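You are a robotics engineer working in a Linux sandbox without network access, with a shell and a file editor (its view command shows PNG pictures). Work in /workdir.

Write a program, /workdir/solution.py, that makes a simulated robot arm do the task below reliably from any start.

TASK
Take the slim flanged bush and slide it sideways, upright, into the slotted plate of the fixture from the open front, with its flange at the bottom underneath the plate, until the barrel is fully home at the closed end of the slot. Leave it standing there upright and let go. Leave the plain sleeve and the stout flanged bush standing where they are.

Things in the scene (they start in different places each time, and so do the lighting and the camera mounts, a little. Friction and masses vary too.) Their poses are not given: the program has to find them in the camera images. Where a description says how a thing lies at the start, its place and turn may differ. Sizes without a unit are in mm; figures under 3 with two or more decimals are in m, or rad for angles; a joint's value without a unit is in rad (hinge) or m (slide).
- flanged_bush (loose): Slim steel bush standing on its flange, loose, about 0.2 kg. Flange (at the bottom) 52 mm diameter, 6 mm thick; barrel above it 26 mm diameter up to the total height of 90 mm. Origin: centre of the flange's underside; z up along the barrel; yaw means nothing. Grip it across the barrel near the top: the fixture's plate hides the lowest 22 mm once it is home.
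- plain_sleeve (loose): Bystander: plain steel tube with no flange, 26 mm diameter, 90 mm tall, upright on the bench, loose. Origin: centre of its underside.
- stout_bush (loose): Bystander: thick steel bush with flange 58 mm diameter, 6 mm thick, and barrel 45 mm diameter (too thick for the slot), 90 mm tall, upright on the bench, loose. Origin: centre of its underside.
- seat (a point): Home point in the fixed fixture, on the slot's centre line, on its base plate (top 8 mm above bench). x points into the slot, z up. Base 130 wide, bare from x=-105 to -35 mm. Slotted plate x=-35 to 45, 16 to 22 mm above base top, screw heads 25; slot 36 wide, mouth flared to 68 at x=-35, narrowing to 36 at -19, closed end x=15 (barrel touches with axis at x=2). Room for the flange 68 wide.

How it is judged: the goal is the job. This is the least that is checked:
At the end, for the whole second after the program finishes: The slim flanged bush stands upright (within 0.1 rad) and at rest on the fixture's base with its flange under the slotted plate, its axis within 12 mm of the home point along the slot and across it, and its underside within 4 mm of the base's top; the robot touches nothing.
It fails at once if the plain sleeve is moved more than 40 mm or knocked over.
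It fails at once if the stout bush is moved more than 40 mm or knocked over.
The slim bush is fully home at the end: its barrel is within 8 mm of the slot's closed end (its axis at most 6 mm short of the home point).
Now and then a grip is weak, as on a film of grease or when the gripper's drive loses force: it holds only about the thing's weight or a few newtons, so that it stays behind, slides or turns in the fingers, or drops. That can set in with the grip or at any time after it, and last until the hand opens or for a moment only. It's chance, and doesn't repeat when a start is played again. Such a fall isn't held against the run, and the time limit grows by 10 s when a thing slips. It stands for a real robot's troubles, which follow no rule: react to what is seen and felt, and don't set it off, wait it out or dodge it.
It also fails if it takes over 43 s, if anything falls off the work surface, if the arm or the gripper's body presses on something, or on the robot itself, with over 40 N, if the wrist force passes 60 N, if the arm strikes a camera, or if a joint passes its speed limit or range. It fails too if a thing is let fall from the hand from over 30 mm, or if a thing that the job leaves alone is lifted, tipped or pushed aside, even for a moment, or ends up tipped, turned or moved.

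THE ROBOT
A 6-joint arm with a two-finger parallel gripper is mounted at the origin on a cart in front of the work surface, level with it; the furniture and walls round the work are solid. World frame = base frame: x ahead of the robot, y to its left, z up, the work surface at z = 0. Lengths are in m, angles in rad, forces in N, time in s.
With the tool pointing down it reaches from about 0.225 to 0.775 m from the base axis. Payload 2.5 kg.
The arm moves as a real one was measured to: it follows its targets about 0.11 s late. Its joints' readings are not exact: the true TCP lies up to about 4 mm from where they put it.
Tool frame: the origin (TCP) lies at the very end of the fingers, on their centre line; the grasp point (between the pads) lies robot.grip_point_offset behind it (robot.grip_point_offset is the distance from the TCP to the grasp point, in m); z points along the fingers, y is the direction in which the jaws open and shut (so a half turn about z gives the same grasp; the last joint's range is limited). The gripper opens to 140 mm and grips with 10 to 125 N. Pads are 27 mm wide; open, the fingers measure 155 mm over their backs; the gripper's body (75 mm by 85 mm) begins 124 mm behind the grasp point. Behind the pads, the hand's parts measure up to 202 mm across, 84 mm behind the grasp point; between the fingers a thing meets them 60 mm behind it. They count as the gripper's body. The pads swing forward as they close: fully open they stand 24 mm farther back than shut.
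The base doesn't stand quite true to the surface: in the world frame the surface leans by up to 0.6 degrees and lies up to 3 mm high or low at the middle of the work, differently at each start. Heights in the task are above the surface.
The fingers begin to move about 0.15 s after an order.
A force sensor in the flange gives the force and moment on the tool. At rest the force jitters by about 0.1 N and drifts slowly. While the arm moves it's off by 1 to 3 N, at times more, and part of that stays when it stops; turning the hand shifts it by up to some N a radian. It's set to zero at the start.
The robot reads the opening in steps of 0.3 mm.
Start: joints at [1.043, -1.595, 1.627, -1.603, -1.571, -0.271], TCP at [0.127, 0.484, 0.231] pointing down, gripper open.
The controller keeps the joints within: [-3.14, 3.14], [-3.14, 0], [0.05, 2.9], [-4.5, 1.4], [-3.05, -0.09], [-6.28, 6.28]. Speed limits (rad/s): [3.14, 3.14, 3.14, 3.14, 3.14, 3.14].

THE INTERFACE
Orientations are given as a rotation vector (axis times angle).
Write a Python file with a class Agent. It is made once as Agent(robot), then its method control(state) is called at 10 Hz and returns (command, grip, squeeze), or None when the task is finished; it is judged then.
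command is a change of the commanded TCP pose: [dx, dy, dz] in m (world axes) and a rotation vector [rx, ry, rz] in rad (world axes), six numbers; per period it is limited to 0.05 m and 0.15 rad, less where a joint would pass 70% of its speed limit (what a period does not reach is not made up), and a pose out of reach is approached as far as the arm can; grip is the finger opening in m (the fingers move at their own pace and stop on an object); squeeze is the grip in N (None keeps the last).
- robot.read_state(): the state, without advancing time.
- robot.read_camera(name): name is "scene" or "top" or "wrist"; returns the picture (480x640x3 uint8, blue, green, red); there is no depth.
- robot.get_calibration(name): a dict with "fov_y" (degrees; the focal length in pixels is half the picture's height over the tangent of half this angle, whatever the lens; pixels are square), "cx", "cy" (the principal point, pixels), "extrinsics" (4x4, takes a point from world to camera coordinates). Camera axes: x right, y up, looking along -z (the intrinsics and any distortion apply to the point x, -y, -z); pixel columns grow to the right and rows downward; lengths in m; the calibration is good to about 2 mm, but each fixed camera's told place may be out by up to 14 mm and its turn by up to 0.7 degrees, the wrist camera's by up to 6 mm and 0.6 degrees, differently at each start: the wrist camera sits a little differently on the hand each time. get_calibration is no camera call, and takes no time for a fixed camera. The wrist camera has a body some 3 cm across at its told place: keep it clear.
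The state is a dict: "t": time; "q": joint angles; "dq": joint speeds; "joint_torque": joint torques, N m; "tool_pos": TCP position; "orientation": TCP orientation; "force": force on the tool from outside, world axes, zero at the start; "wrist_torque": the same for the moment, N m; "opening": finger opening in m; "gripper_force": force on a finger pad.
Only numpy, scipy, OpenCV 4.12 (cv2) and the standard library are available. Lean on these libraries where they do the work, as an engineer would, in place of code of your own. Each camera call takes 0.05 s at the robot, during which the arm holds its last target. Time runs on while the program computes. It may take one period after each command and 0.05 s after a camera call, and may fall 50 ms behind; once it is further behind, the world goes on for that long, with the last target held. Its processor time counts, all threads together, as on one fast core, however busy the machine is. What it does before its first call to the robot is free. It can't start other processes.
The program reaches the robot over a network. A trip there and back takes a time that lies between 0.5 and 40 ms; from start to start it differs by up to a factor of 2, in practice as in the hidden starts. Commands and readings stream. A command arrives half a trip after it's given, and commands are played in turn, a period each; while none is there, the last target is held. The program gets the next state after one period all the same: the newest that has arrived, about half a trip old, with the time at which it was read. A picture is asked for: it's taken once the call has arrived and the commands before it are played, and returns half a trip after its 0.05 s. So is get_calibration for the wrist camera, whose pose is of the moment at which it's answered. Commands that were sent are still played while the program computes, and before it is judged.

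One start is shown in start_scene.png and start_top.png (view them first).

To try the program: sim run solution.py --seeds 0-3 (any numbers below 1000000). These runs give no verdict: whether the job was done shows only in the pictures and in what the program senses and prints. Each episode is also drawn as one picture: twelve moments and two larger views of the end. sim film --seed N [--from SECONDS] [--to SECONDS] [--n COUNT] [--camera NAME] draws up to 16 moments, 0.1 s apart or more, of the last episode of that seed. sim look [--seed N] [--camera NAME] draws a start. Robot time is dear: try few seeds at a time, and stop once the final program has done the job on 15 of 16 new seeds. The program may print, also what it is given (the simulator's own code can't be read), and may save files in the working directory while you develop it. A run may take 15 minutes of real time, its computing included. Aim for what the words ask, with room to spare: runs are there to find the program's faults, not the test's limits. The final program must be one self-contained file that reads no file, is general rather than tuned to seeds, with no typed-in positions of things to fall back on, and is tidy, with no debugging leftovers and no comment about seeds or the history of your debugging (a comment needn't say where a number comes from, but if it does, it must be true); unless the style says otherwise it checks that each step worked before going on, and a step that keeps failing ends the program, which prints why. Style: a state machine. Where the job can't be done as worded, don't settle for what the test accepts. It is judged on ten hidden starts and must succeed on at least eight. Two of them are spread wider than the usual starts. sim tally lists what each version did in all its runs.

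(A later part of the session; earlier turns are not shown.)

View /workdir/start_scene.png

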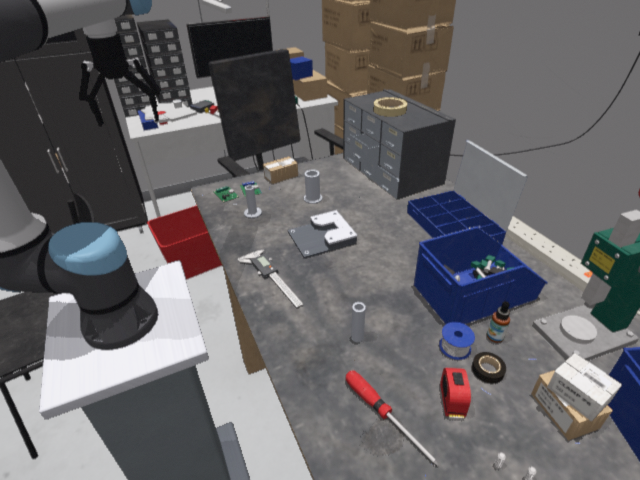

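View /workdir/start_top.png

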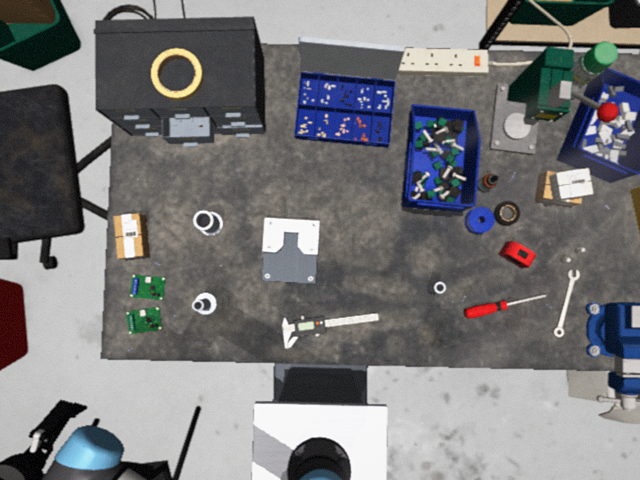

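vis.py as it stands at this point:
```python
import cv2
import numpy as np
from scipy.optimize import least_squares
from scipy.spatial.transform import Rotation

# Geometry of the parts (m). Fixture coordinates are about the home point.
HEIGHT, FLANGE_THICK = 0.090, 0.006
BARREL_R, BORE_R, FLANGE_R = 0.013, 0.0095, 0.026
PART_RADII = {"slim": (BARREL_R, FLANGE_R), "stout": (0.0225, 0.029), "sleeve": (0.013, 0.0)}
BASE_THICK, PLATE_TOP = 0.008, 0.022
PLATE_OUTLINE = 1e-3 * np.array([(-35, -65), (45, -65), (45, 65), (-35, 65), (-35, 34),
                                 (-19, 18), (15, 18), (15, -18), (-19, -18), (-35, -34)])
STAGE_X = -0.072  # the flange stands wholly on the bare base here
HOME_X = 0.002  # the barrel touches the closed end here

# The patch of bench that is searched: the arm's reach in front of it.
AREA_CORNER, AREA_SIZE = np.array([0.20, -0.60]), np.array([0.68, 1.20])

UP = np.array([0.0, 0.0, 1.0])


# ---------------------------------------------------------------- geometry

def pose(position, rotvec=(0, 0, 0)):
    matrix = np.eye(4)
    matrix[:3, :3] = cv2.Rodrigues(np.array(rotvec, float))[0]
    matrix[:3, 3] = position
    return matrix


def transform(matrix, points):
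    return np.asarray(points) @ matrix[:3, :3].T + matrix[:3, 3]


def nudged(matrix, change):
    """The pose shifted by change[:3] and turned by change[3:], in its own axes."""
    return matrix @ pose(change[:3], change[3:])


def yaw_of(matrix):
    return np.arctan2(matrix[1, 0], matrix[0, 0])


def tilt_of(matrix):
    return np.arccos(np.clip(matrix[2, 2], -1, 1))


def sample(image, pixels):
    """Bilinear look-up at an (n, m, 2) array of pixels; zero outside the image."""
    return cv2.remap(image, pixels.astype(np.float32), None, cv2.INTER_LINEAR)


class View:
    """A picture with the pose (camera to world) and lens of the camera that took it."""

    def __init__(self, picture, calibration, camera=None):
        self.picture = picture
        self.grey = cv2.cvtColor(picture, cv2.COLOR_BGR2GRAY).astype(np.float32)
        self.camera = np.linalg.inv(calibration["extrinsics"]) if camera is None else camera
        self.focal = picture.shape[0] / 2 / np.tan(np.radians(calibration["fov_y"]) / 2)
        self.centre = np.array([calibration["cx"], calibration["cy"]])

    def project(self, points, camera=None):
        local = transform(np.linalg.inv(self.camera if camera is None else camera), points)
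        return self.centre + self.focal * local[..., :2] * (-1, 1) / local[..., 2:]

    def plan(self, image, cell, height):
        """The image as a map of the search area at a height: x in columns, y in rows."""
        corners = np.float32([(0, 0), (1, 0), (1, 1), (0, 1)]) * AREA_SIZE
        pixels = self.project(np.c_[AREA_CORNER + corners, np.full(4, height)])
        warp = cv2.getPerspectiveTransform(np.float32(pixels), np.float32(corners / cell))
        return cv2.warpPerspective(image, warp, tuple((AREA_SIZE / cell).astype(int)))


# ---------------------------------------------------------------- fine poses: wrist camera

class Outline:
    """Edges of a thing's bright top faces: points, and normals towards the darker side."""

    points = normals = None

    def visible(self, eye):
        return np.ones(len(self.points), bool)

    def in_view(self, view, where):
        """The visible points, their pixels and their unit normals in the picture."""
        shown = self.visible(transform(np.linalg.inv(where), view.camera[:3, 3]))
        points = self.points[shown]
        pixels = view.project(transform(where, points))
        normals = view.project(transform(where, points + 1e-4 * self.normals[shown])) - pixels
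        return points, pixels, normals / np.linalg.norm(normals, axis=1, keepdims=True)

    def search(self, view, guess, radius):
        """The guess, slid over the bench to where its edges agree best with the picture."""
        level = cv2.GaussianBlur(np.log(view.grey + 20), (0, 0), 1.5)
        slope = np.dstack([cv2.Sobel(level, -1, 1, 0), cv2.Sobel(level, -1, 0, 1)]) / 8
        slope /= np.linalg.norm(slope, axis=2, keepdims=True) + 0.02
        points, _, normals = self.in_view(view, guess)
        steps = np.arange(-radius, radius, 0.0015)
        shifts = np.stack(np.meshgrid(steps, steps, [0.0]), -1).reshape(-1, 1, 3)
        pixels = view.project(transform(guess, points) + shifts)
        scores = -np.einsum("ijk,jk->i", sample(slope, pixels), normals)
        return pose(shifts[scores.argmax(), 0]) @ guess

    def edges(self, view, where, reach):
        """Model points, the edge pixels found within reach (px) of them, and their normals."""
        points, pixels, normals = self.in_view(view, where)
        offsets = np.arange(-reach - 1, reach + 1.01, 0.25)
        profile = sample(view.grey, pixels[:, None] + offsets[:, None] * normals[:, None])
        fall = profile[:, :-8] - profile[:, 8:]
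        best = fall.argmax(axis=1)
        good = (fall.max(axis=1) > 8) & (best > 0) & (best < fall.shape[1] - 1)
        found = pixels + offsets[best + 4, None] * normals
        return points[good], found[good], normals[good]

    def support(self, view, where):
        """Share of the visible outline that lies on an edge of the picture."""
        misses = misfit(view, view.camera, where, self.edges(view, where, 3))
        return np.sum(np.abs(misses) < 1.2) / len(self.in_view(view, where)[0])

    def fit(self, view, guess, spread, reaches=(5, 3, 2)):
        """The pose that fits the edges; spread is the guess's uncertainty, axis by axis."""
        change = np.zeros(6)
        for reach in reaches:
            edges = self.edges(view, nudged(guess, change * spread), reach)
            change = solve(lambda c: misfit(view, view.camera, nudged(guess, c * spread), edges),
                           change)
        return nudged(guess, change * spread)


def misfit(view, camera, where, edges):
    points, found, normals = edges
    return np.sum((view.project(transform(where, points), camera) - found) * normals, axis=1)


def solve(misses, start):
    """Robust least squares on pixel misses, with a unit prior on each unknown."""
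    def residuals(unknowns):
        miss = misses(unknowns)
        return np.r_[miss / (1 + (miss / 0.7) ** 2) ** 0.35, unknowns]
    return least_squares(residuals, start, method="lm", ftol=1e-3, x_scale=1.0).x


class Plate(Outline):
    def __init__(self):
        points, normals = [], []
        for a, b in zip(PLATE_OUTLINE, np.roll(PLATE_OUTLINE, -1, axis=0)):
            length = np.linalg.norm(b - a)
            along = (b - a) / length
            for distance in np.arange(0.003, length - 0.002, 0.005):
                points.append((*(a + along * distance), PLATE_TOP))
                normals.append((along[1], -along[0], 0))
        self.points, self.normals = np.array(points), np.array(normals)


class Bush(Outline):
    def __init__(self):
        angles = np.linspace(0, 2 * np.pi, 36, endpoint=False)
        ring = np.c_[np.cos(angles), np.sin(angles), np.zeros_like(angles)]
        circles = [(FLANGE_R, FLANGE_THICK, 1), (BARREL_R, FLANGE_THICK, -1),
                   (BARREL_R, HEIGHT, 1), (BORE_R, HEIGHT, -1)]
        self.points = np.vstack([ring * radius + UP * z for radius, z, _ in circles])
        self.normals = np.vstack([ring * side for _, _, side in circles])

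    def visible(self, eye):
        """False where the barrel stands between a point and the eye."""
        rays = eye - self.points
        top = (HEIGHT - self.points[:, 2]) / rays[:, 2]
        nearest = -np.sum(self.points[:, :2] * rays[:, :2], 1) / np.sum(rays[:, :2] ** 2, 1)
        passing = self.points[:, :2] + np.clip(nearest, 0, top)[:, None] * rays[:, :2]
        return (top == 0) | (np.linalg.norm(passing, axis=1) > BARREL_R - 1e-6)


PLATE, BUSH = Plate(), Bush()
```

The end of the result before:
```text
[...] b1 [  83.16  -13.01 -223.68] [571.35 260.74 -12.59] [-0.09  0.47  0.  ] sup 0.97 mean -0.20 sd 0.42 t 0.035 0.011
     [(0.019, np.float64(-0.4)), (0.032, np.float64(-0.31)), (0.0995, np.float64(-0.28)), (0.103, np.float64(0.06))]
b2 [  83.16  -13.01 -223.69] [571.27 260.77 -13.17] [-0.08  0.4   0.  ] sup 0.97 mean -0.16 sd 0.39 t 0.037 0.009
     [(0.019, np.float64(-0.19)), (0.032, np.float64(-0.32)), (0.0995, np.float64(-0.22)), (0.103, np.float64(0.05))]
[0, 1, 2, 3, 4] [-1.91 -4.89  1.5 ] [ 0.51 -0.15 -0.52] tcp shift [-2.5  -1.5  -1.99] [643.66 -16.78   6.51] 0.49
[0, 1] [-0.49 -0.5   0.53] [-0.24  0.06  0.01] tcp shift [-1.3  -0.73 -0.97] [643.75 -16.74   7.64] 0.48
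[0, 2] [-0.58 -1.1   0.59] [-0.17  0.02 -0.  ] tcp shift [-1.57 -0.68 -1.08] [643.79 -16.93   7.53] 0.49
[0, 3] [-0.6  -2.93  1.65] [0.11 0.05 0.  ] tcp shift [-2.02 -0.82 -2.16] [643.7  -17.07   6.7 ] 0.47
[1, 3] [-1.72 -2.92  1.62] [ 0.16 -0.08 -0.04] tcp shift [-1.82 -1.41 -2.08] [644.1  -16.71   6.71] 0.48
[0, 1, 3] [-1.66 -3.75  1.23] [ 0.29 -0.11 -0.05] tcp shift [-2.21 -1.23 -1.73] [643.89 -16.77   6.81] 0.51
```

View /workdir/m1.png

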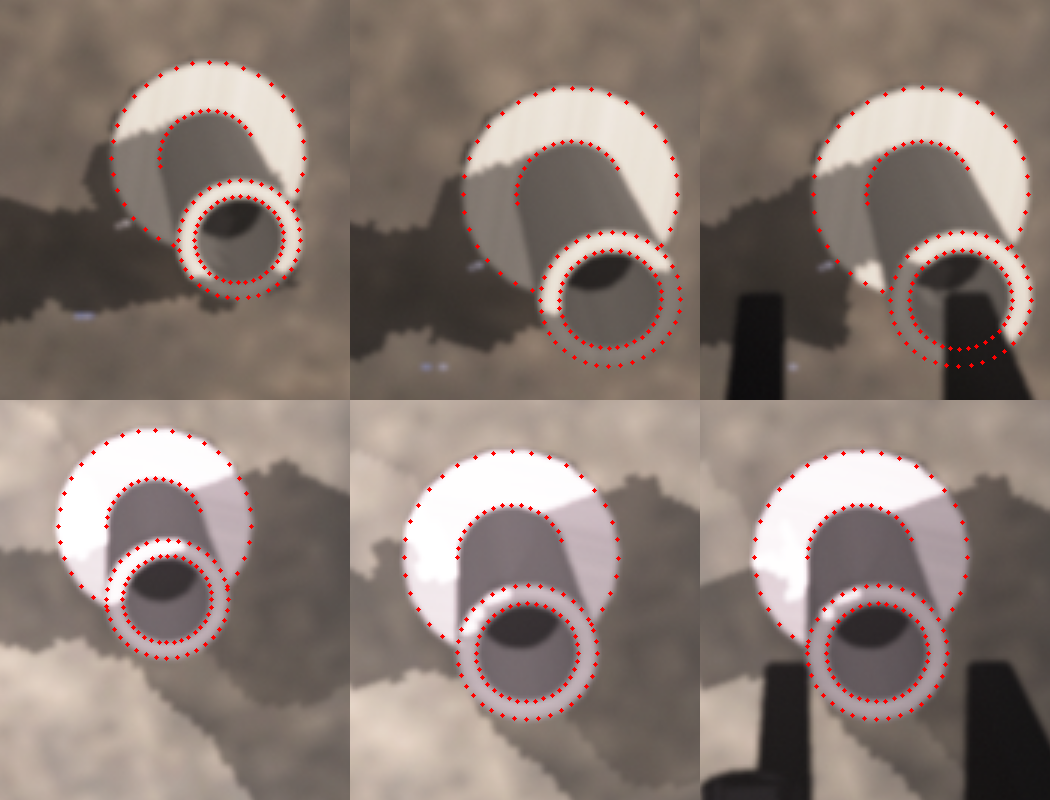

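```bash
cd /workdir; python3 - <<'E'
s=open('vis.py').read()
s=s.replace('''        found = pixels + offsets[best + 4, None] * normals
''','''        offsets = offsets[4:-4]
        weights = np.maximum(fall - 0.5 * fall.max(axis=1, keepdims=True), 1e-6)
        weights *= np.abs(offsets - offsets[best, None]) < 1.6
        middle = weights @ offsets / weights.sum(axis=1) - GLARE
        found = pixels + middle[:, None] * normals
''').replace('UP = np','GLARE = 0.25  # pixels by which a bright face seems to spill over its edge\nUP = np').replace('(5, 3, 2)','(5, 3, 3)')
open('vis.py','w').write(s)
E
cat > t2.py <<'E'
from vis import *
import pickle,glob,time
np.set_printoptions(precision=2,suppress=True,linewidth=150)
for f in sorted(glob.glob('d/p1*')):
    D=pickle.load(open(f,'rb')); F=[];B=[]
    for tag,im,c,st in D['L']:
        v=View(im,c)
        if tag[0]=='f':
            w0=pose([*D['f'],.008],[0,0,D['yaw']]); w=PLATE.fit(v,PLATE.search(v,w0,.04),np.array([.01,.01,.01,.01,.01,.05])); F.append((v,PLATE.edges(v,w,3)))
        b0=pose([*D['b'],0]); w=BUSH.fit(v,BUSH.search(v,b0,.04),np.array([.01,.01,.01,.01,.01,0])); s=BUSH.support(v,w); print(tag,round(s,2),end='; ')
        if s>.8: B.append((v,BUSH.edges(v,w,3)))
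    def fn(u):
        cam=lambda v:nudged(v.camera,u[:6]*([.004]*3+[.006]*3))
        r=[misfit(v,cam(v),nudged(w0,u[6:12]*[.02,.02,.003,.006,.006,.05]),e) for v,e in F]
        for v,(p,a,n) in B:
            rad=np.hypot(*p[:,:2].T); k=np.searchsorted([.025,.05,.101],rad+p[:,2]); p=p.copy(); p[:,:2]*=(1+u[17:21][k]*.002/rad)[:,None]
            r.append(misfit(v,cam(v),nudged(b0,np.r_[u[12:17],0]*[.02,.02,.01,.006,.006,0]),(p,a,n)))
        return np.concatenate(r)
    u=least_squares(lambda u:np.r_[fn(u),u],np.zeros(21)).x; u=solve(fn,u)
    print('\n',u[:3]*4,'fz',u[8]*3,'bz',u[14]*10,'dr root,flange,bore,rim',u[17:]*2,fn(u).std())
E
python3 t2.py
```

```text
f0 0.94; f1 1.0; f2 1.0; f3 1.0; f4 0.87; b0 0.97; b1 0.87; b2 0.81; 
 [2.54 0.62 1.46] fz -0.6028658362955842 bz -1.1770747568346849 dr root,flange,bore,rim [-0.09 -0.57 -0.37 -0.43] 0.4079248639929548
f0 0.07; f1 0.06; f2 0.15; f3 0.05; f4 0.96; b0 0.97; b1 0.97; b2 0.96; 
 [-0.98 -4.74  2.27] fz -1.6413837751976956 bz -2.8022104522618063 dr root,flange,bore,rim [-0.35 -0.56 -0.31 -0.5 ] 0.3872666842243809
```

```bash
cd /workdir; cat > solution.py <<'E'
"""Slide the slim flanged bush into the fixture's slotted plate.

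The top camera tells the parts apart and gives rough places. The wrist camera measures the
plate and the bush by their edges, and watches the bush for slip while it is held. The force
sensor finds the top of the base and the closed end of the slot.

    survey -> measure_fixture -> inspect -> grasp -> carry -> land -> slide -> release -> inspect

A slip or a snag leads to release too. The job is done when inspect sees the bush standing home.
"""
import cv2
import numpy as np
from scipy import ndimage, sparse
from scipy.optimize import least_squares
from scipy.sparse.csgraph import dijkstra
from scipy.spatial.transform import Rotation

# Geometry of the things (m). Fixture coordinates are about the home point.
HEIGHT, FLANGE_THICK = 0.090, 0.006
BARREL_R, BORE_R, FLANGE_R = 0.013, 0.0095, 0.026
PART_RADII = {"slim bush": (BARREL_R, FLANGE_R), "stout bush": (0.0225, 0.029),
              "sleeve": (0.013, 0.0)}
BASE_THICK, PLATE_TOP = 0.008, 0.022
BASE_OUTLINE = 1e-3 * np.array([(-105, -65), (45, -65), (45, 65), (-105, 65)])
PLATE_OUTLINE = 1e-3 * np.array([(-35, -65), (45, -65), (45, 65), (-35, 65), (-35, 34),
                                 (-19, 18), (15, 18), (15, -18), (-19, -18), (-35, -34)])
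STAGE_X = -0.072  # the flange stands wholly on the bare base here
SEAT_X = 0.002  # the barrel touches the closed end here

# The patch of bench that is searched: what the arm can reach in front of it.
AREA_CORNER, AREA_SIZE = np.array([0.20, -0.60]), np.array([0.68, 1.20])

GLARE = 0.25  # pixels by which a bright face seems to spill over its edge
ROUND_INSET = 0.0004  # the bush's circles look this much smaller than their radii

HOVER = 0.135  # TCP above the bush's underside when looking
GRIP_HEIGHT = 0.058  # TCP above the bush's underside when holding
CARRY_GAP = 0.012  # flange above the base in transit
SLIDE_GAP = 0.003  # flange above the base in the slot, of 10 mm of play
OPEN, SQUEEZE = 0.070, 50.0
TOUCH_FORCE, SNAG_FORCE = 4.0, 12.0
SLIP_PIXELS = 3.5
PERIOD = 0.1
MAX_FAILURES = 4

UP = np.array([0.0, 0.0, 1.0])


# ---------------------------------------------------------------- geometry

def pose(position, rotvec=(0, 0, 0)):
    matrix = np.eye(4)
    matrix[:3, :3] = cv2.Rodrigues(np.array(rotvec, float))[0]
    matrix[:3, 3] = position
    return matrix


def transform(matrix, points):
    return np.asarray(points) @ matrix[:3, :3].T + matrix[:3, 3]


def nudged(matrix, change):
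    """The pose shifted by change[:3] and turned by change[3:], in its own axes."""
    return matrix @ pose(change[:3], change[3:])


def difference(start, end):
    """Shift and rotation vector, in world axes, from one pose to another."""
    turn = Rotation.from_matrix(end[:3, :3] @ start[:3, :3].T)
    return np.r_[end[:3, 3] - start[:3, 3], turn.as_rotvec()]


def yaw_of(matrix):
    return np.arctan2(matrix[1, 0], matrix[0, 0])


def tilt_of(matrix):
    return np.arccos(np.clip(matrix[2, 2], -1, 1))


def standing(position, yaw, axis=UP):
    """The pose with this yaw whose z is leant over to the axis."""
    lean = Rotation.align_vectors([axis], [UP])[0]
    return pose(position, (lean * Rotation.from_rotvec(UP * yaw)).as_rotvec())


def hand_over(where, height):
    """The tool pose on a thing's z axis, pointing at it, with the jaws along its y."""
    return where @ pose(UP * height, (np.pi, 0, 0))


def flat(outline, height=0.0):
    return np.c_[outline, np.full(len(outline), height)]


class View:
    """A picture with the lens and the pose (camera to world) of the camera that took it."""

    def __init__(self, picture, calibration, camera):
        self.picture, self.camera = picture, camera
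        self.grey = cv2.cvtColor(picture, cv2.COLOR_BGR2GRAY).astype(np.float32)
        self.focal = picture.shape[0] / 2 / np.tan(np.radians(calibration["fov_y"]) / 2)
        self.centre = np.array([calibration["cx"], calibration["cy"]])

    def project(self, points, camera=None):
        local = transform(np.linalg.inv(self.camera if camera is None else camera), points)
        return self.centre + self.focal * local[..., :2] * (-1, 1) / local[..., 2:]

    def plan(self, cell, height):
        """The picture as a map of the search area at a height: x in columns, y in rows."""
        corners = np.array([(0, 0), (1, 0), (1, 1), (0, 1)]) * AREA_SIZE
        pixels = self.project(flat(AREA_CORNER + corners, height))
        warp = cv2.getPerspectiveTransform(np.float32(pixels), np.float32(corners / cell))
        size = tuple((AREA_SIZE / cell).astype(int))
        return cv2.warpPerspective(self.picture, warp, size).astype(np.float32)


# ---------------------------------------------------------------- rough places: top camera

def draw_disc(image, centre, radius, value):
    centre = np.round(np.multiply(centre, 16)).astype(int).tolist()
    cv2.circle(image, centre, int((radius - 0.5) * 16), value, -1, cv2.LINE_AA, 4)


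def draw_polygon(image, corners, value):
    cv2.fillPoly(image, [np.round(corners * 16).astype(np.int32)], value, cv2.LINE_AA, 4)


def whiteness(image):
    """Bright for bare metal, dark for the bench and for anything coloured."""
    return np.minimum.reduce(cv2.split(image))


def correlate(image, template):
    soft = cv2.GaussianBlur(template.astype(np.float32), (0, 0), 1)
    return cv2.matchTemplate(image, soft, cv2.TM_CCOEFF_NORMED)


def find_fixture(view):
    """The fixture's rough pose, or None."""
    cell, half = 0.003, 32
    plan = whiteness(view.plan(cell, BASE_THICK + PLATE_TOP))
    best, found = 0.6, None
    for yaw in np.radians(np.arange(-180, 180, 5)):
        template = np.zeros((2 * half + 1,) * 2, np.uint8)
        corners = transform(pose((0, 0, 0), UP * yaw), flat(PLATE_OUTLINE))[:, :2]
        draw_polygon(template, corners / cell + half, 255)
        _, score, _, at = cv2.minMaxLoc(correlate(plan, template))
        if score > best:
            place = AREA_CORNER + np.add(at, half) * cell
            best, found = score, pose((*place, BASE_THICK), UP * yaw)
    return found


def part_template(radii, eye, cell, half):
    """How an upright part at the origin looks from the eye, mapped at the height of its rim."""
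    barrel, flange = radii
    layers = [(FLANGE_THICK, flange, 200)] if flange else []
    layers += [(z, barrel, 75) for z in np.linspace(FLANGE_THICK, HEIGHT, 8)]
    layers += [(HEIGHT, barrel, 200), (HEIGHT, barrel - 0.0045, 35)]
    template = np.full((2 * half + 1,) * 2, 70, np.uint8)
    for z, radius, shade in layers:
        scale = (eye[2] - HEIGHT) / (eye[2] - z)
        draw_disc(template, half + eye[:2] * (1 - scale) / cell, radius * scale / cell, shade)
    return template


def find_parts(view):
    """Rough (x, y) of each upright part that is seen, by name."""
    cell, half, play = 0.0015, 34, 2
    plan = whiteness(view.plan(cell, HEIGHT))
    places = {}
    for name, radii in PART_RADII.items():
        rim_half = int(radii[0] / cell) + 2
        rims = correlate(plan, part_template((radii[0], 0), UP, cell, rim_half))
        peaks = np.argwhere((rims == cv2.dilate(rims, np.ones((15, 15)))) & (rims > 0.3))
        best = 0.5
        for centre in peaks[np.argsort(-rims[tuple(peaks.T)])[:40], ::-1] + rim_half:
            place = AREA_CORNER + centre * cell
            patch = cv2.getRectSubPix(plan, (2 * (half + play) + 1,) * 2, centre.tolist())
            template = part_template(radii, view.camera[:3, 3] - (*place, 0), cell, half)
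            _, score, _, at = cv2.minMaxLoc(correlate(patch, template))
            if score > best:
                best, places[name] = score, place + np.subtract(at, play) * cell
    return places


class BenchMap:
    """How far each point of the bench is from everything but the slim bush and the bare base."""

    CELL = 0.004

    def __init__(self, view, parts, fixture):
        plan = view.plan(self.CELL, BASE_THICK)
        relative = (plan + 5) / (np.median(plan, axis=(0, 1)) + 5)
        high, low = relative.max(axis=2), relative.min(axis=2)
        taken = ((high > 1.9) | ((high > 1.8 * low) & (high > 0.6))).astype(np.uint8) * 255
        taken = cv2.morphologyEx(taken, cv2.MORPH_OPEN, np.ones((3, 3), np.uint8))
        eye, bush = view.camera[:3, 3], parts["slim bush"]
        for z in np.linspace(0, HEIGHT, 5):
            seen_at = bush + (bush - eye[:2]) * z / (eye[2] - z)
            draw_disc(taken, self.cells(seen_at), (FLANGE_R + 0.010) / self.CELL, 0)
        draw_polygon(taken, self.cells(transform(fixture, flat(BASE_OUTLINE))), 0)
        draw_polygon(taken, self.cells(transform(fixture, flat(PLATE_OUTLINE))), 255)
        for name in ("stout bush", "sleeve"):
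            radius = max(PART_RADII[name]) + 0.008
            draw_disc(taken, self.cells(parts[name]), radius / self.CELL, 255)
        self.distance = ndimage.distance_transform_edt(taken < 128) * self.CELL

    def cells(self, points):
        return (points[..., :2] - AREA_CORNER) / self.CELL

    def room(self, points):
        """The least distance from any of the points to an obstacle."""
        index = self.cells(points).T[::-1]
        return ndimage.map_coordinates(self.distance, index, order=1, mode="nearest").min()

    def route(self, start, end):
        """A short, smooth line of (x, y) points that keeps the flange well away from things."""
        cost = 1 + (np.maximum(FLANGE_R + 0.030 - self.distance, 0).ravel() / 0.012) ** 4
        nodes = np.arange(cost.size).reshape(self.distance.shape)
        links = [(nodes[:, :-1], nodes[:, 1:], 1), (nodes[:-1], nodes[1:], 1),
                 (nodes[:-1, :-1], nodes[1:, 1:], 2 ** 0.5),
                 (nodes[:-1, 1:], nodes[1:, :-1], 2 ** 0.5)]
        graph = sum(sparse.csr_matrix(((cost[a] + cost[b]).ravel() * length,
                                       (a.ravel(), b.ravel())), (cost.size,) * 2)
                    for a, b, length in links)
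        first, last = (nodes[tuple(np.round(self.cells(p)).astype(int)[::-1])]
                       for p in (start, end))
        _, onward = dijkstra(graph, directed=False, indices=last, return_predecessors=True)
        chain = [first]
        while chain[-1] != last:
            chain.append(onward[chain[-1]])
        rows, columns = np.unravel_index(chain, nodes.shape)
        line = ndimage.gaussian_filter1d(AREA_CORNER + np.c_[columns, rows] * self.CELL,
                                         3, axis=0, mode="nearest")
        return np.vstack([start[:2], line, end[:2]])


# ---------------------------------------------------------------- fine poses: wrist camera

def sample(image, pixels):
    """Bilinear look-up at an (n, m, 2) array of pixels."""
    return cv2.remap(image, pixels.astype(np.float32), None, cv2.INTER_LINEAR,
                     borderMode=cv2.BORDER_REPLICATE)


def misfit(view, where, edges, camera=None):
    """Pixels from each model point to its edge in the picture, along the normal."""
    points, found, normals = edges
    return np.sum((view.project(transform(where, points), camera) - found) * normals, axis=1)


def solve(misses, start):
    """Robust least squares on pixel misses, with a unit prior on each unknown."""
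    def residuals(unknowns):
        miss = misses(unknowns)
        return np.r_[miss / (1 + (miss / 0.7) ** 2) ** 0.35, unknowns]
    return least_squares(residuals, start, method="lm", ftol=1e-3, x_scale=1.0).x


class Outline:
    """Edges of a thing's bright top faces: points, and normals towards the darker side."""

    def __init__(self, points, normals):
        self.points, self.normals = np.array(points), np.array(normals)

    def visible(self, view, where):
        return np.ones(len(self.points), bool)

    def in_view(self, view, where):
        """The visible points, their pixels and their unit normals in the picture."""
        shown = self.visible(view, where)
        points = self.points[shown]
        pixels = view.project(transform(where, points))
        normals = view.project(transform(where, points + 1e-4 * self.normals[shown])) - pixels
        return points, pixels, normals / np.linalg.norm(normals, axis=1, keepdims=True)

    def sweep(self, view, guess, radius):
        """Level shifts of the guess, the visible points, and how well each pair meets an edge."""
        level = cv2.GaussianBlur(np.log(view.grey + 20), (0, 0), 1.5)
        slope = np.dstack([cv2.Sobel(level, -1, 1, 0), cv2.Sobel(level, -1, 0, 1)]) / 8
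        slope /= np.linalg.norm(slope, axis=2, keepdims=True) + 0.02
        points, _, normals = self.in_view(view, guess)
        steps = np.arange(-radius, radius, 0.0015)
        shifts = np.stack(np.meshgrid(steps, steps, [0.0]), -1).reshape(-1, 3)
        pixels = view.project(transform(guess, points) + shifts[:, None])
        return shifts, points, -np.einsum("ijk,jk->ij", sample(slope, pixels), normals)

    def edges(self, view, where, reach=3):
        """Model points, the edge pixels found within reach (px) of them, and their normals."""
        points, pixels, normals = self.in_view(view, where)
        offsets = np.arange(-reach - 1, reach + 1.01, 0.25)
        profile = sample(view.grey, pixels[:, None] + offsets[:, None] * normals[:, None])
        fall, offsets = profile[:, :-8] - profile[:, 8:], offsets[4:-4]
        steepest, peak = offsets[fall.argmax(axis=1)], fall.max(axis=1)
        good = (peak > 6) & (np.abs(steepest) < reach)
        weights = np.maximum(fall - 0.5 * peak[:, None], 1e-6)
        weights *= np.abs(offsets - steepest[:, None]) < 1.6
        middle = weights @ offsets / weights.sum(axis=1) - GLARE
        return points[good], (pixels + middle[:, None] * normals)[good], normals[good]

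    def support(self, view, where):
        """Share of the visible outline that lies on an edge of the picture."""
        misses = misfit(view, where, self.edges(view, where))
        return np.sum(np.abs(misses) < 1.2) / self.visible(view, where).sum()

    def fit(self, view, guess, spread, reaches=(6, 3, 3)):
        """The pose that fits the edges; spread is the guess's uncertainty, axis by axis."""
        change = np.zeros(6)
        for reach in reaches:
            edges = self.edges(view, nudged(guess, change * spread), reach)
            change = solve(lambda c: misfit(view, nudged(guess, c * spread), edges), change)
        return nudged(guess, change * spread)


class PlateOutline(Outline):
    def __init__(self):
        points, normals = [], []
        for a, b in zip(PLATE_OUTLINE, np.roll(PLATE_OUTLINE, -1, axis=0)):
            length = np.linalg.norm(b - a)
            along = (b - a) / length
            for distance in np.arange(0.003, length - 0.002, 0.005):
                points.append((*(a + along * distance), PLATE_TOP))
                normals.append((along[1], -along[0], 0))
        super().__init__(points, normals)

    def locate(self, view, guess):
        """The fixture's pose near the guess, or None."""
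        shifts, _, scores = self.sweep(view, guess, 0.045)
        start = pose(shifts[scores.sum(axis=1).argmax()]) @ guess
        where = self.fit(view, start, (0.01, 0.01, 0.01, 0.005, 0.005, 0.05), (8, 5, 3))
        return where if self.support(view, where) > 0.55 else None


class BushOutline(Outline):
    def __init__(self, fixture):
        angles = np.linspace(0, 2 * np.pi, 36, endpoint=False)
        ring = flat(np.c_[np.cos(angles), np.sin(angles)])
        circles = [(FLANGE_R, FLANGE_THICK, 1), (BARREL_R, FLANGE_THICK, -1),
                   (BARREL_R, HEIGHT, 1), (BORE_R, HEIGHT, -1)]
        super().__init__(np.vstack([ring * (r - ROUND_INSET) + UP * z for r, z, _ in circles]),
                         np.vstack([ring * side for _, _, side in circles]))
        self.to_fixture = np.linalg.inv(fixture)

    def visible(self, view, where):
        """False for points of the flange that the barrel or the slotted plate hides."""
        eye, across = view.camera[:3, 3], self.points[:, :2]
        rays = transform(np.linalg.inv(where), eye) - self.points
        nearest = -np.sum(across * rays[:, :2], axis=1) / np.sum(rays[:, :2] ** 2, axis=1)
        nearest = np.clip(nearest, 0, (HEIGHT - FLANGE_THICK) / rays[:, 2])
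        passing = np.linalg.norm(across + nearest[:, None] * rays[:, :2], axis=1)
        past_barrel = passing > BARREL_R - ROUND_INSET - 1e-6

        points = transform(self.to_fixture @ where, self.points)
        rays = transform(self.to_fixture, eye) - points
        crossings = points + rays * ((PLATE_TOP - points[:, 2]) / rays[:, 2])[:, None]
        plate = np.float32(PLATE_OUTLINE)
        past_plate = [cv2.pointPolygonTest(plate, xy, True) < -0.003
                      for xy in crossings[:, :2].tolist()]
        return (self.points[:, 2] == HEIGHT) | (past_barrel & past_plate)

    def locate(self, view, guess):
        """The pose of the bush, upright or leaning, near an upright guess; or None."""
        shifts, points, scores = self.sweep(view, guess, 0.045)
        start = pose(shifts[scores.sum(axis=1).argmax()]) @ guess
        where = self.fit(view, start, (0.01, 0.01, 0.002, 0.004, 0.004, 0))
        support = self.support(view, where)
        if support < 0.8:
            rim = points[:, 2] == HEIGHT
            foot, head = (shifts[scores[:, part].sum(axis=1).argmax()] for part in (~rim, rim))
            start = standing(guess[:3, 3] + foot, yaw_of(guess), head - foot + UP * HEIGHT)
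            leaning = self.fit(view, start, (0.01, 0.01, 0.005, 0.1, 0.1, 0), (8, 5, 3, 3))
            leaning_support = self.support(view, leaning)
            if tilt_of(leaning) < 0.45 and leaning_support > support + 0.12:
                where, support = leaning, leaning_support
        return where if support > 0.45 else None

    def has_left(self, view, where):
        """Whether the picture shows the bush anywhere but at this pose."""
        now = self.fit(view, where, (0.003, 0.001, 0.003, 0.01, 0.05, 0), (6, 3))
        ends = np.outer((FLANGE_THICK, HEIGHT), UP)
        drift = view.project(transform(now, ends)) - view.project(transform(where, ends))
        return np.linalg.norm(drift, axis=1).max() > SLIP_PIXELS or self.support(view, now) < 0.3


# ---------------------------------------------------------------- the state machine

class Setback(Exception):
    """A step did not work; the message says why."""


class Agent:
    """Each state is a generator that yields one command a period and returns the next state."""

    def __init__(self, robot):
        self.robot = robot
        self.plate_outline = PlateOutline()
        self.state = robot.read_state()
        self.lens = robot.get_calibration("wrist")
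        self.mount = np.linalg.inv(self.lens["extrinsics"] @ self.tool)  # camera in the tool
        self.target = self.tool  # the commanded tool pose
        self.opening = OPEN
        self.top_view = self.parts = self.map = self.bush_outline = None
        self.fixture = self.bush = None  # poses in the world
        self.held = None  # the bush's pose in the tool, while it is gripped
        self.seated = False
        self.machine = self.run()

    def control(self, state):
        self.state = state
        return next(self.machine, None)

    def run(self):
        after_setback = {self.survey: self.survey, self.measure_fixture: self.measure_fixture,
                         self.inspect: self.search, self.search: self.search}
        current, failures = self.survey, {}
        while current is not None:
            try:
                current = yield from current()
            except Setback as setback:
                failures[current] = failures.get(current, 0) + 1
                self.report(f"{current.__name__}: {setback}")
                if failures[current] == MAX_FAILURES:
                    if self.held is not None:
                        yield from self.release()
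                    self.report(f"giving up, {current.__name__} keeps failing: {setback}")
                    return
                current = after_setback.get(current, self.release)

    def report(self, text):
        print(f"[{self.state['t']:4.1f} s] {text}")

    # ---- states

    def survey(self):
        """Find the fixture and the three parts from above."""
        yield self.step()
        self.top_view = self.look_from_top()
        self.fixture, self.parts = find_fixture(self.top_view), find_parts(self.top_view)
        missing = [name for name in PART_RADII if name not in self.parts]
        if self.fixture is None or missing:
            raise Setback(f"the top camera does not show the {', '.join(missing) or 'fixture'}")
        return self.measure_fixture

    def measure_fixture(self):
        """Two views, with the hand turned between them, give the fixture and the camera mount."""
        sights = []
        for turn, height in ((1.3, 0.16), (0.0, HOVER)):
            spot = self.fixture @ pose((-0.02, 0, 0), UP * turn)
            yield from self.move(hand_over(spot, height))
            view = self.look()
            seen = self.plate_outline.locate(view, self.fixture)
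            if seen is None:
                raise Setback("the wrist camera does not show the slotted plate")
            sights.append((view, self.plate_outline.edges(view, seen)))

        start = standing((*seen[:2, 3], BASE_THICK), yaw_of(seen))
        mount_spread = (0.003, 0.003, 0.003, 0.005, 0.005, 0.005)
        fixture_spread = (0.02, 0.02, 0.003, 0.005, 0.005, 0.05)
        fitted = solve(lambda u: np.concatenate([
            misfit(view, nudged(start, u[:6] * fixture_spread), edges,
                   nudged(view.camera, u[6:] * mount_spread)) for view, edges in sights]),
            np.zeros(12))
        self.mount = nudged(self.mount, fitted[6:] * mount_spread)
        seen = nudged(start, fitted[:6] * fixture_spread)

        top_error = seen[:2, 3] - self.fixture[:2, 3]
        self.top_view.camera[:2, 3] += top_error
        self.parts = {name: place + top_error for name, place in self.parts.items()}
        self.fixture = standing(seen[:3, 3], yaw_of(seen))
        self.map = BenchMap(self.top_view, self.parts, self.fixture)
        self.bush_outline = BushOutline(self.fixture)
        self.bush = self.resting_at(self.parts["slim bush"])
        return self.inspect

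    def inspect(self):
        """Measure the free-standing bush from above, and finish if it is home."""
        yield from self.move(hand_over(self.bush, HOVER))
        seen = self.bush_outline.locate(self.look(), self.bush)
        if seen is None:
            raise Setback("the wrist camera does not show the bush standing")
        self.bush = seen
        along, across, _ = self.in_fixture(seen[:3, 3])
        if abs(along - SEAT_X) < 0.0035 and abs(across) < 0.007 and tilt_of(seen) < 0.05:
            self.report(f"done: the bush stands {1e3 * (SEAT_X - along):.1f} mm from the closed "
                        f"end and {1e3 * abs(across):.1f} mm off the centre line")
            return None
        if self.seated:
            self.seated = False
            raise Setback("the bush was let go but is not home")
        return self.grasp

    def search(self):
        """Draw the arm back out of the top camera's way and look for the bush afresh."""
        bearing = np.arctan2(self.bush[1, 3], self.bush[0, 3]) + 0.8
        aside = standing((0.4 * np.cos(bearing), 0.4 * np.sin(bearing), 0), yaw_of(self.bush))
        yield from self.move(hand_over(aside, 0.2))
        place = find_parts(self.look_from_top()).get("slim bush")
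        if place is None:
            raise Setback("the bush stands nowhere in sight; it may have fallen over")
        self.bush = self.resting_at(place)
        return self.inspect

    def grasp(self):
        """Grip the barrel near its top and note how the bush sits in the hand."""
        upright = tilt_of(self.bush) < 0.05
        bush = standing(self.bush[:3, 3], self.free_yaw(), UP if upright else self.bush[:3, 2])
        yield from self.move(hand_over(bush, HEIGHT + 0.02), settle=False)
        yield from self.move(hand_over(bush, GRIP_HEIGHT), speed=0.08, guard=True)
        yield from self.set_jaws(0.0)
        if abs(self.state["opening"] - 2 * BARREL_R) > 0.005:
            raise Setback(f"the jaws stopped at {1e3 * self.state['opening']:.0f} mm")
        view = self.look()
        self.bush = self.bush_outline.fit(view, bush, (0.005, 0.005, 0.001, 0.005, 0.005, 0),
                                          (8, 5, 3))
        if self.bush_outline.support(view, self.bush) < 0.35:
            raise Setback("the bush is not seen between the pads")
        self.held = np.linalg.inv(self.tool) @ self.bush
        along, across, _ = self.in_fixture(self.bush[:3, 3])
        in_lane = upright and STAGE_X - 0.01 < along < 0.015 and abs(across) < 0.02
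        return self.slide if in_lane else self.carry

    def carry(self):
        """Take the bush to the bare base: low and round things, or over them if hemmed in."""
        start, stage = self.bush[:3, 3], transform(self.fixture, (STAGE_X, 0, 0))
        line = self.map.route(start, stage)
        level = stage[2] + CARRY_GAP
        if self.map.room(line) < FLANGE_R + 0.004:
            level += HEIGHT + 0.02
        yield from self.guide([(*start[:2], level)], 0.10)
        yield from self.move(self.holding_at((*start[:2], level), yaw_of(self.fixture)))
        yield from self.guide([*flat(line, level), stage + UP * CARRY_GAP], 0.14)
        return self.land

    def land(self):
        """Lower the flange until it is felt to meet the base."""
        yield from self.guide([transform(self.fixture, (STAGE_X, 0, 0.006))], 0.04)
        if not (yield from self.feel(-UP, 0.014)):
            raise Setback("the base was not felt under the flange")
        return self.slide

    def slide(self):
        """From standing on the base, skim along the slot until the closed end is felt."""
        along, across, floor = self.in_fixture((self.target @ self.held)[:3, 3])
        entry = min(along, STAGE_X) if abs(across) > 0.006 else along
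        way = [(along, across), (entry, across), (entry, 0), (SEAT_X - 0.005, 0)]
        yield from self.guide(transform(self.fixture, flat(way, floor + SLIDE_GAP)), 0.06)
        if not (yield from self.feel(self.fixture[:3, 0], 0.011)):
            raise Setback("the closed end of the slot was not felt")
        self.seated = True
        return self.release

    def release(self):
        """Stand the bush on whatever is under it, let go and rise clear."""
        if self.held is not None:
            yield from self.settle()
            place = (self.target @ self.held)[:3, 3]
            self.bush, self.held = self.resting_at(place[:2]), None
            gap = place[2] - self.bush[2, 3]
            yield from self.feel(-UP, gap + 0.004, speed=0.01 if gap < 0.01 else 0.02)
        yield from self.set_jaws(OPEN)
        rise = max(self.bush[2, 3] + HOVER - self.target[2, 3], 0)
        yield from self.move(self.target @ pose(-UP * rise), speed=0.12, settle=False)
        return self.inspect

    # ---- sensing and bookkeeping

    @property
    def tool(self):
        return pose(self.state["tool_pos"], self.state["orientation"])

    def look(self):
        return View(self.robot.read_camera("wrist"), self.lens, self.tool @ self.mount)

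    def look_from_top(self):
        lens = self.robot.get_calibration("top")
        camera = self.top_view.camera if self.top_view else np.linalg.inv(lens["extrinsics"])
        return View(self.robot.read_camera("top"), lens, camera)

    def check_hold(self):
        if self.state["opening"] < 2 * BARREL_R - 0.006:
            raise Setback("the bush is gone from the fingers")
        if self.bush_outline.has_left(self.look(), self.tool @ self.held):
            raise Setback("the bush slipped in the fingers")

    def check_force(self, baseline):
        force = np.linalg.norm(self.state["force"] - baseline)
        if force > SNAG_FORCE:
            raise Setback(f"something is in the way ({force:.0f} N)")

    def in_fixture(self, point):
        return transform(np.linalg.inv(self.fixture), point)

    def resting_at(self, place):
        """The pose of a bush that stands at (x, y), on the base or on the bench."""
        local = self.in_fixture((*place, 0))[:2]
        on_base = np.all((BASE_OUTLINE.min(axis=0) < local) & (local < BASE_OUTLINE.max(axis=0)))
        height = self.fixture[2, 3] - (0 if on_base else BASE_THICK)
        return standing((*place, height), yaw_of(self.fixture))

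    def free_yaw(self):
        """The hand yaw nearest the slot's that keeps the open fingers off the bystanders."""
        others = np.array([self.parts["stout bush"], self.parts["sleeve"]]) - self.bush[:2, 3]

        def room(yaw):
            finger = (OPEN / 2 + 0.008) * np.array([-np.sin(yaw), np.cos(yaw)])
            return min(0.055, *np.linalg.norm(np.r_[others - finger, others + finger], axis=1))
        return max(yaw_of(self.fixture) + np.radians([0, 25, -25, 50, -50, 80, -80]), key=room)

    def holding_at(self, position, yaw):
        """The tool pose, pointing down, that puts the held bush's underside at a position."""
        tool = hand_over(standing(position, yaw), 0)
        return tool @ pose(-self.held[:3, 3])

    # ---- motion

    def step(self, change=np.zeros(6)):
        """One period's command."""
        position = self.target[:3, 3] + change[:3]
        self.target = pose((0, 0, 0), change[3:]) @ self.target
        self.target[:3, 3] = position
        return change, self.opening, SQUEEZE

    def settle(self):
        for count in range(8):
            yield self.step()
            if count >= 1 and np.abs(self.state["dq"]).max() < 0.01:
                return

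    def move(self, goal, speed=0.27, settle=True, guard=False):
        """A straight move with a smooth start and stop, at a mean speed."""
        change, baseline = difference(self.target, goal), self.state["force"]
        distance, angle = np.linalg.norm(change[:3]), np.linalg.norm(change[3:])
        duration = max(distance / speed, angle / 0.9, np.sqrt(distance / 0.3), np.sqrt(angle))
        progress = (1 - np.cos(np.linspace(0, np.pi, int(duration / PERIOD) + 2))) / 2
        for share in np.diff(progress):
            yield self.step(change * share)
            if guard:
                self.check_force(baseline)
        if settle:
            yield from self.settle()
            if np.linalg.norm(self.target[:3, 3] - self.state["tool_pos"]) > 0.002:
                self.target = self.tool  # the controller drops what it could not reach

    def guide(self, points, speed):
        """Lead the held bush's underside through the points, watching for slips and snags."""
        line = np.vstack([(self.target @ self.held)[:3, 3], points])
        run = np.r_[0, np.cumsum(np.linalg.norm(np.diff(line, axis=0), axis=1))]
        paces = np.r_[0, 0.5, np.ones(int(run[-1] / (speed * PERIOD))), 0.5]
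        marks = np.cumsum(paces) / paces.sum() * run[-1]
        stops = np.column_stack([np.interp(marks, run, axis) for axis in line.T])
        baseline = self.state["force"]
        for shift in np.diff(stops, axis=0):
            yield self.step(np.r_[shift, 0, 0, 0])
            self.check_force(baseline)
            self.check_hold()

    def feel(self, direction, reach, speed=0.01):
        """Creep on until something pushes back, then ease off it. False if nothing does."""
        yield from self.settle()
        baseline, touched = self.state["force"], False
        paces = max(int(np.ceil(reach / (speed * PERIOD))), 0)
        for pace in [speed * PERIOD] * paces + [0, 0]:
            last_free = self.state["tool_pos"]
            yield self.step(np.r_[direction * pace, 0, 0, 0])
            touched = (baseline - self.state["force"]) @ direction > TOUCH_FORCE
            if touched:
                overrun = (self.target[:3, 3] - last_free) @ direction
                yield self.step(np.r_[-direction * overrun, 0, 0, 0])
                yield from self.settle()
                break
        if self.held is not None:
            self.check_hold()
        return touched

    def set_jaws(self, opening):
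        """Order an opening and wait until the fingers have stopped."""
        self.opening = opening
        for count in range(20):
            before = self.state["opening"]
            yield self.step()
            if count >= 3 and abs(self.state["opening"] - before) < 0.0005:
                return
E
cat > dbg_tail.py <<'E'

# ---- development wrapper
import pickle
np.set_printoptions(precision=1,suppress=True,linewidth=170)
_A=Agent; LOG=[]; PICS=[]
_hl=BushOutline.has_left
def hl(s,view,where):
    now = s.fit(view, where, (0.003, 0.001, 0.003, 0.01, 0.05, 0), (6, 3)); ends = np.outer((FLANGE_THICK, HEIGHT), UP)
    d = view.project(transform(now, ends)) - view.project(transform(where, ends))
    LOG.append(f'      watch#{len(PICS)-1} drift {np.linalg.norm(d,axis=1)} sup {s.support(view,now):.2f}')
    return _hl(s,view,where)
BushOutline.has_left=hl
_lo=BushOutline.locate
def lo(s,view,g):
    w=_lo(s,view,g); PICS[-1]['seen']=w
    LOG.append(f'      locate#{len(PICS)-1} '+('None' if w is None else f'{w[:3,3]*1e3} d {(w-g)[:3,3]*1e3} tilt {tilt_of(w):.3f} sup {s.support(view,w):.2f}')); print(LOG[-1]); return w
BushOutline.locate=lo
class Agent(_A):
    def names(s):
        g=s.machine; n=[]
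        while g is not None: n.append(g.__name__); g=g.gi_yieldfrom
        return '/'.join(n[1:])
    def report(s,t): LOG.append(t); super().report(t)
    def look(s):
        v=super().look(); PICS.append(dict(t=s.state['t'],im=v.picture,cam=v.camera,tool=s.tool,held=s.held,bush=s.bush)); return v
    def control(s,st):
        c=super().control(st)
        loc=s.in_fixture(st['tool_pos'])*1e3 if s.fixture is not None else ''
        LOG.append(f"{st['t']:.2f} {s.names()} {loc} F{st['force']} op {st['opening']*1e3:.1f} gf {st['gripper_force']:.1f}")
        if c is None:
            k='%d_%d'%tuple(s.fixture[:2,3]*1e3); print('log',k,'fz %.1f yaw %.0f'%(s.fixture[2,3]*1e3,np.degrees(yaw_of(s.fixture))))
            open(f'd/r_{k}.txt','w').write('\n'.join(LOG))
            pickle.dump(dict(P=PICS,lens=s.lens,fixture=s.fixture,parts=s.parts,top=(s.top_view.picture,s.robot.get_calibration('top'),s.top_view.camera)),open(f'd/r_{k}.pkl','wb'))
        return c
E
cat > t3.py <<'E'
from solution import *
import pickle,time
D=pickle.load(open('d/p0_40_244.pkl','rb')); c=D['top'][1]; T=[]
for f in ['start_top.png']+[f'pics/look_{i}.png' for i in range(1,7)]:
    t=time.process_time()
    v=View(cv2.imread(f),c,np.linalg.inv(c['extrinsics'])); F=find_fixture(v); P=find_parts(v); t1=time.process_time(); M=BenchMap(v,P,F)
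    L=M.route(P['slim bush'],transform(F,(STAGE_X,0,0))); print(M.room(L),t1-t,time.process_time()-t1)
    im=v.plan(.004,.008).astype(np.uint8); im[M.distance==0]//=2; im[M.distance==0,2]=255; im=cv2.resize(im,None,fx=2.5,fy=2.5)
    cv2.polylines(im,[(M.cells(L)*2.5).astype(np.int32)],False,(0,255,0)); T.append(im)
cv2.imwrite('m1.png',np.vstack([np.hstack(T[:4]),np.hstack(T[4:]+[T[0]*0])]))
E
python3 t3.py
```

View /workdir/m1.png

```text
0.04814256970051945 0.21390245400000008 0.03230693200000001
0.04851556224080589 0.2043545980000001 0.03251382299999994
0.0451488537087997 0.18154126000000015 0.029407411999999855
0.048633370392579256 0.17864096500000026 0.031149401999999604
0.04851556224080583 0.1627707730000001 0.02322031899999999
0.04827961448282112 0.17075713500000012 0.028461200999999825
0.048484529157295585 0.17892864100000017 0.02793294099999999
```

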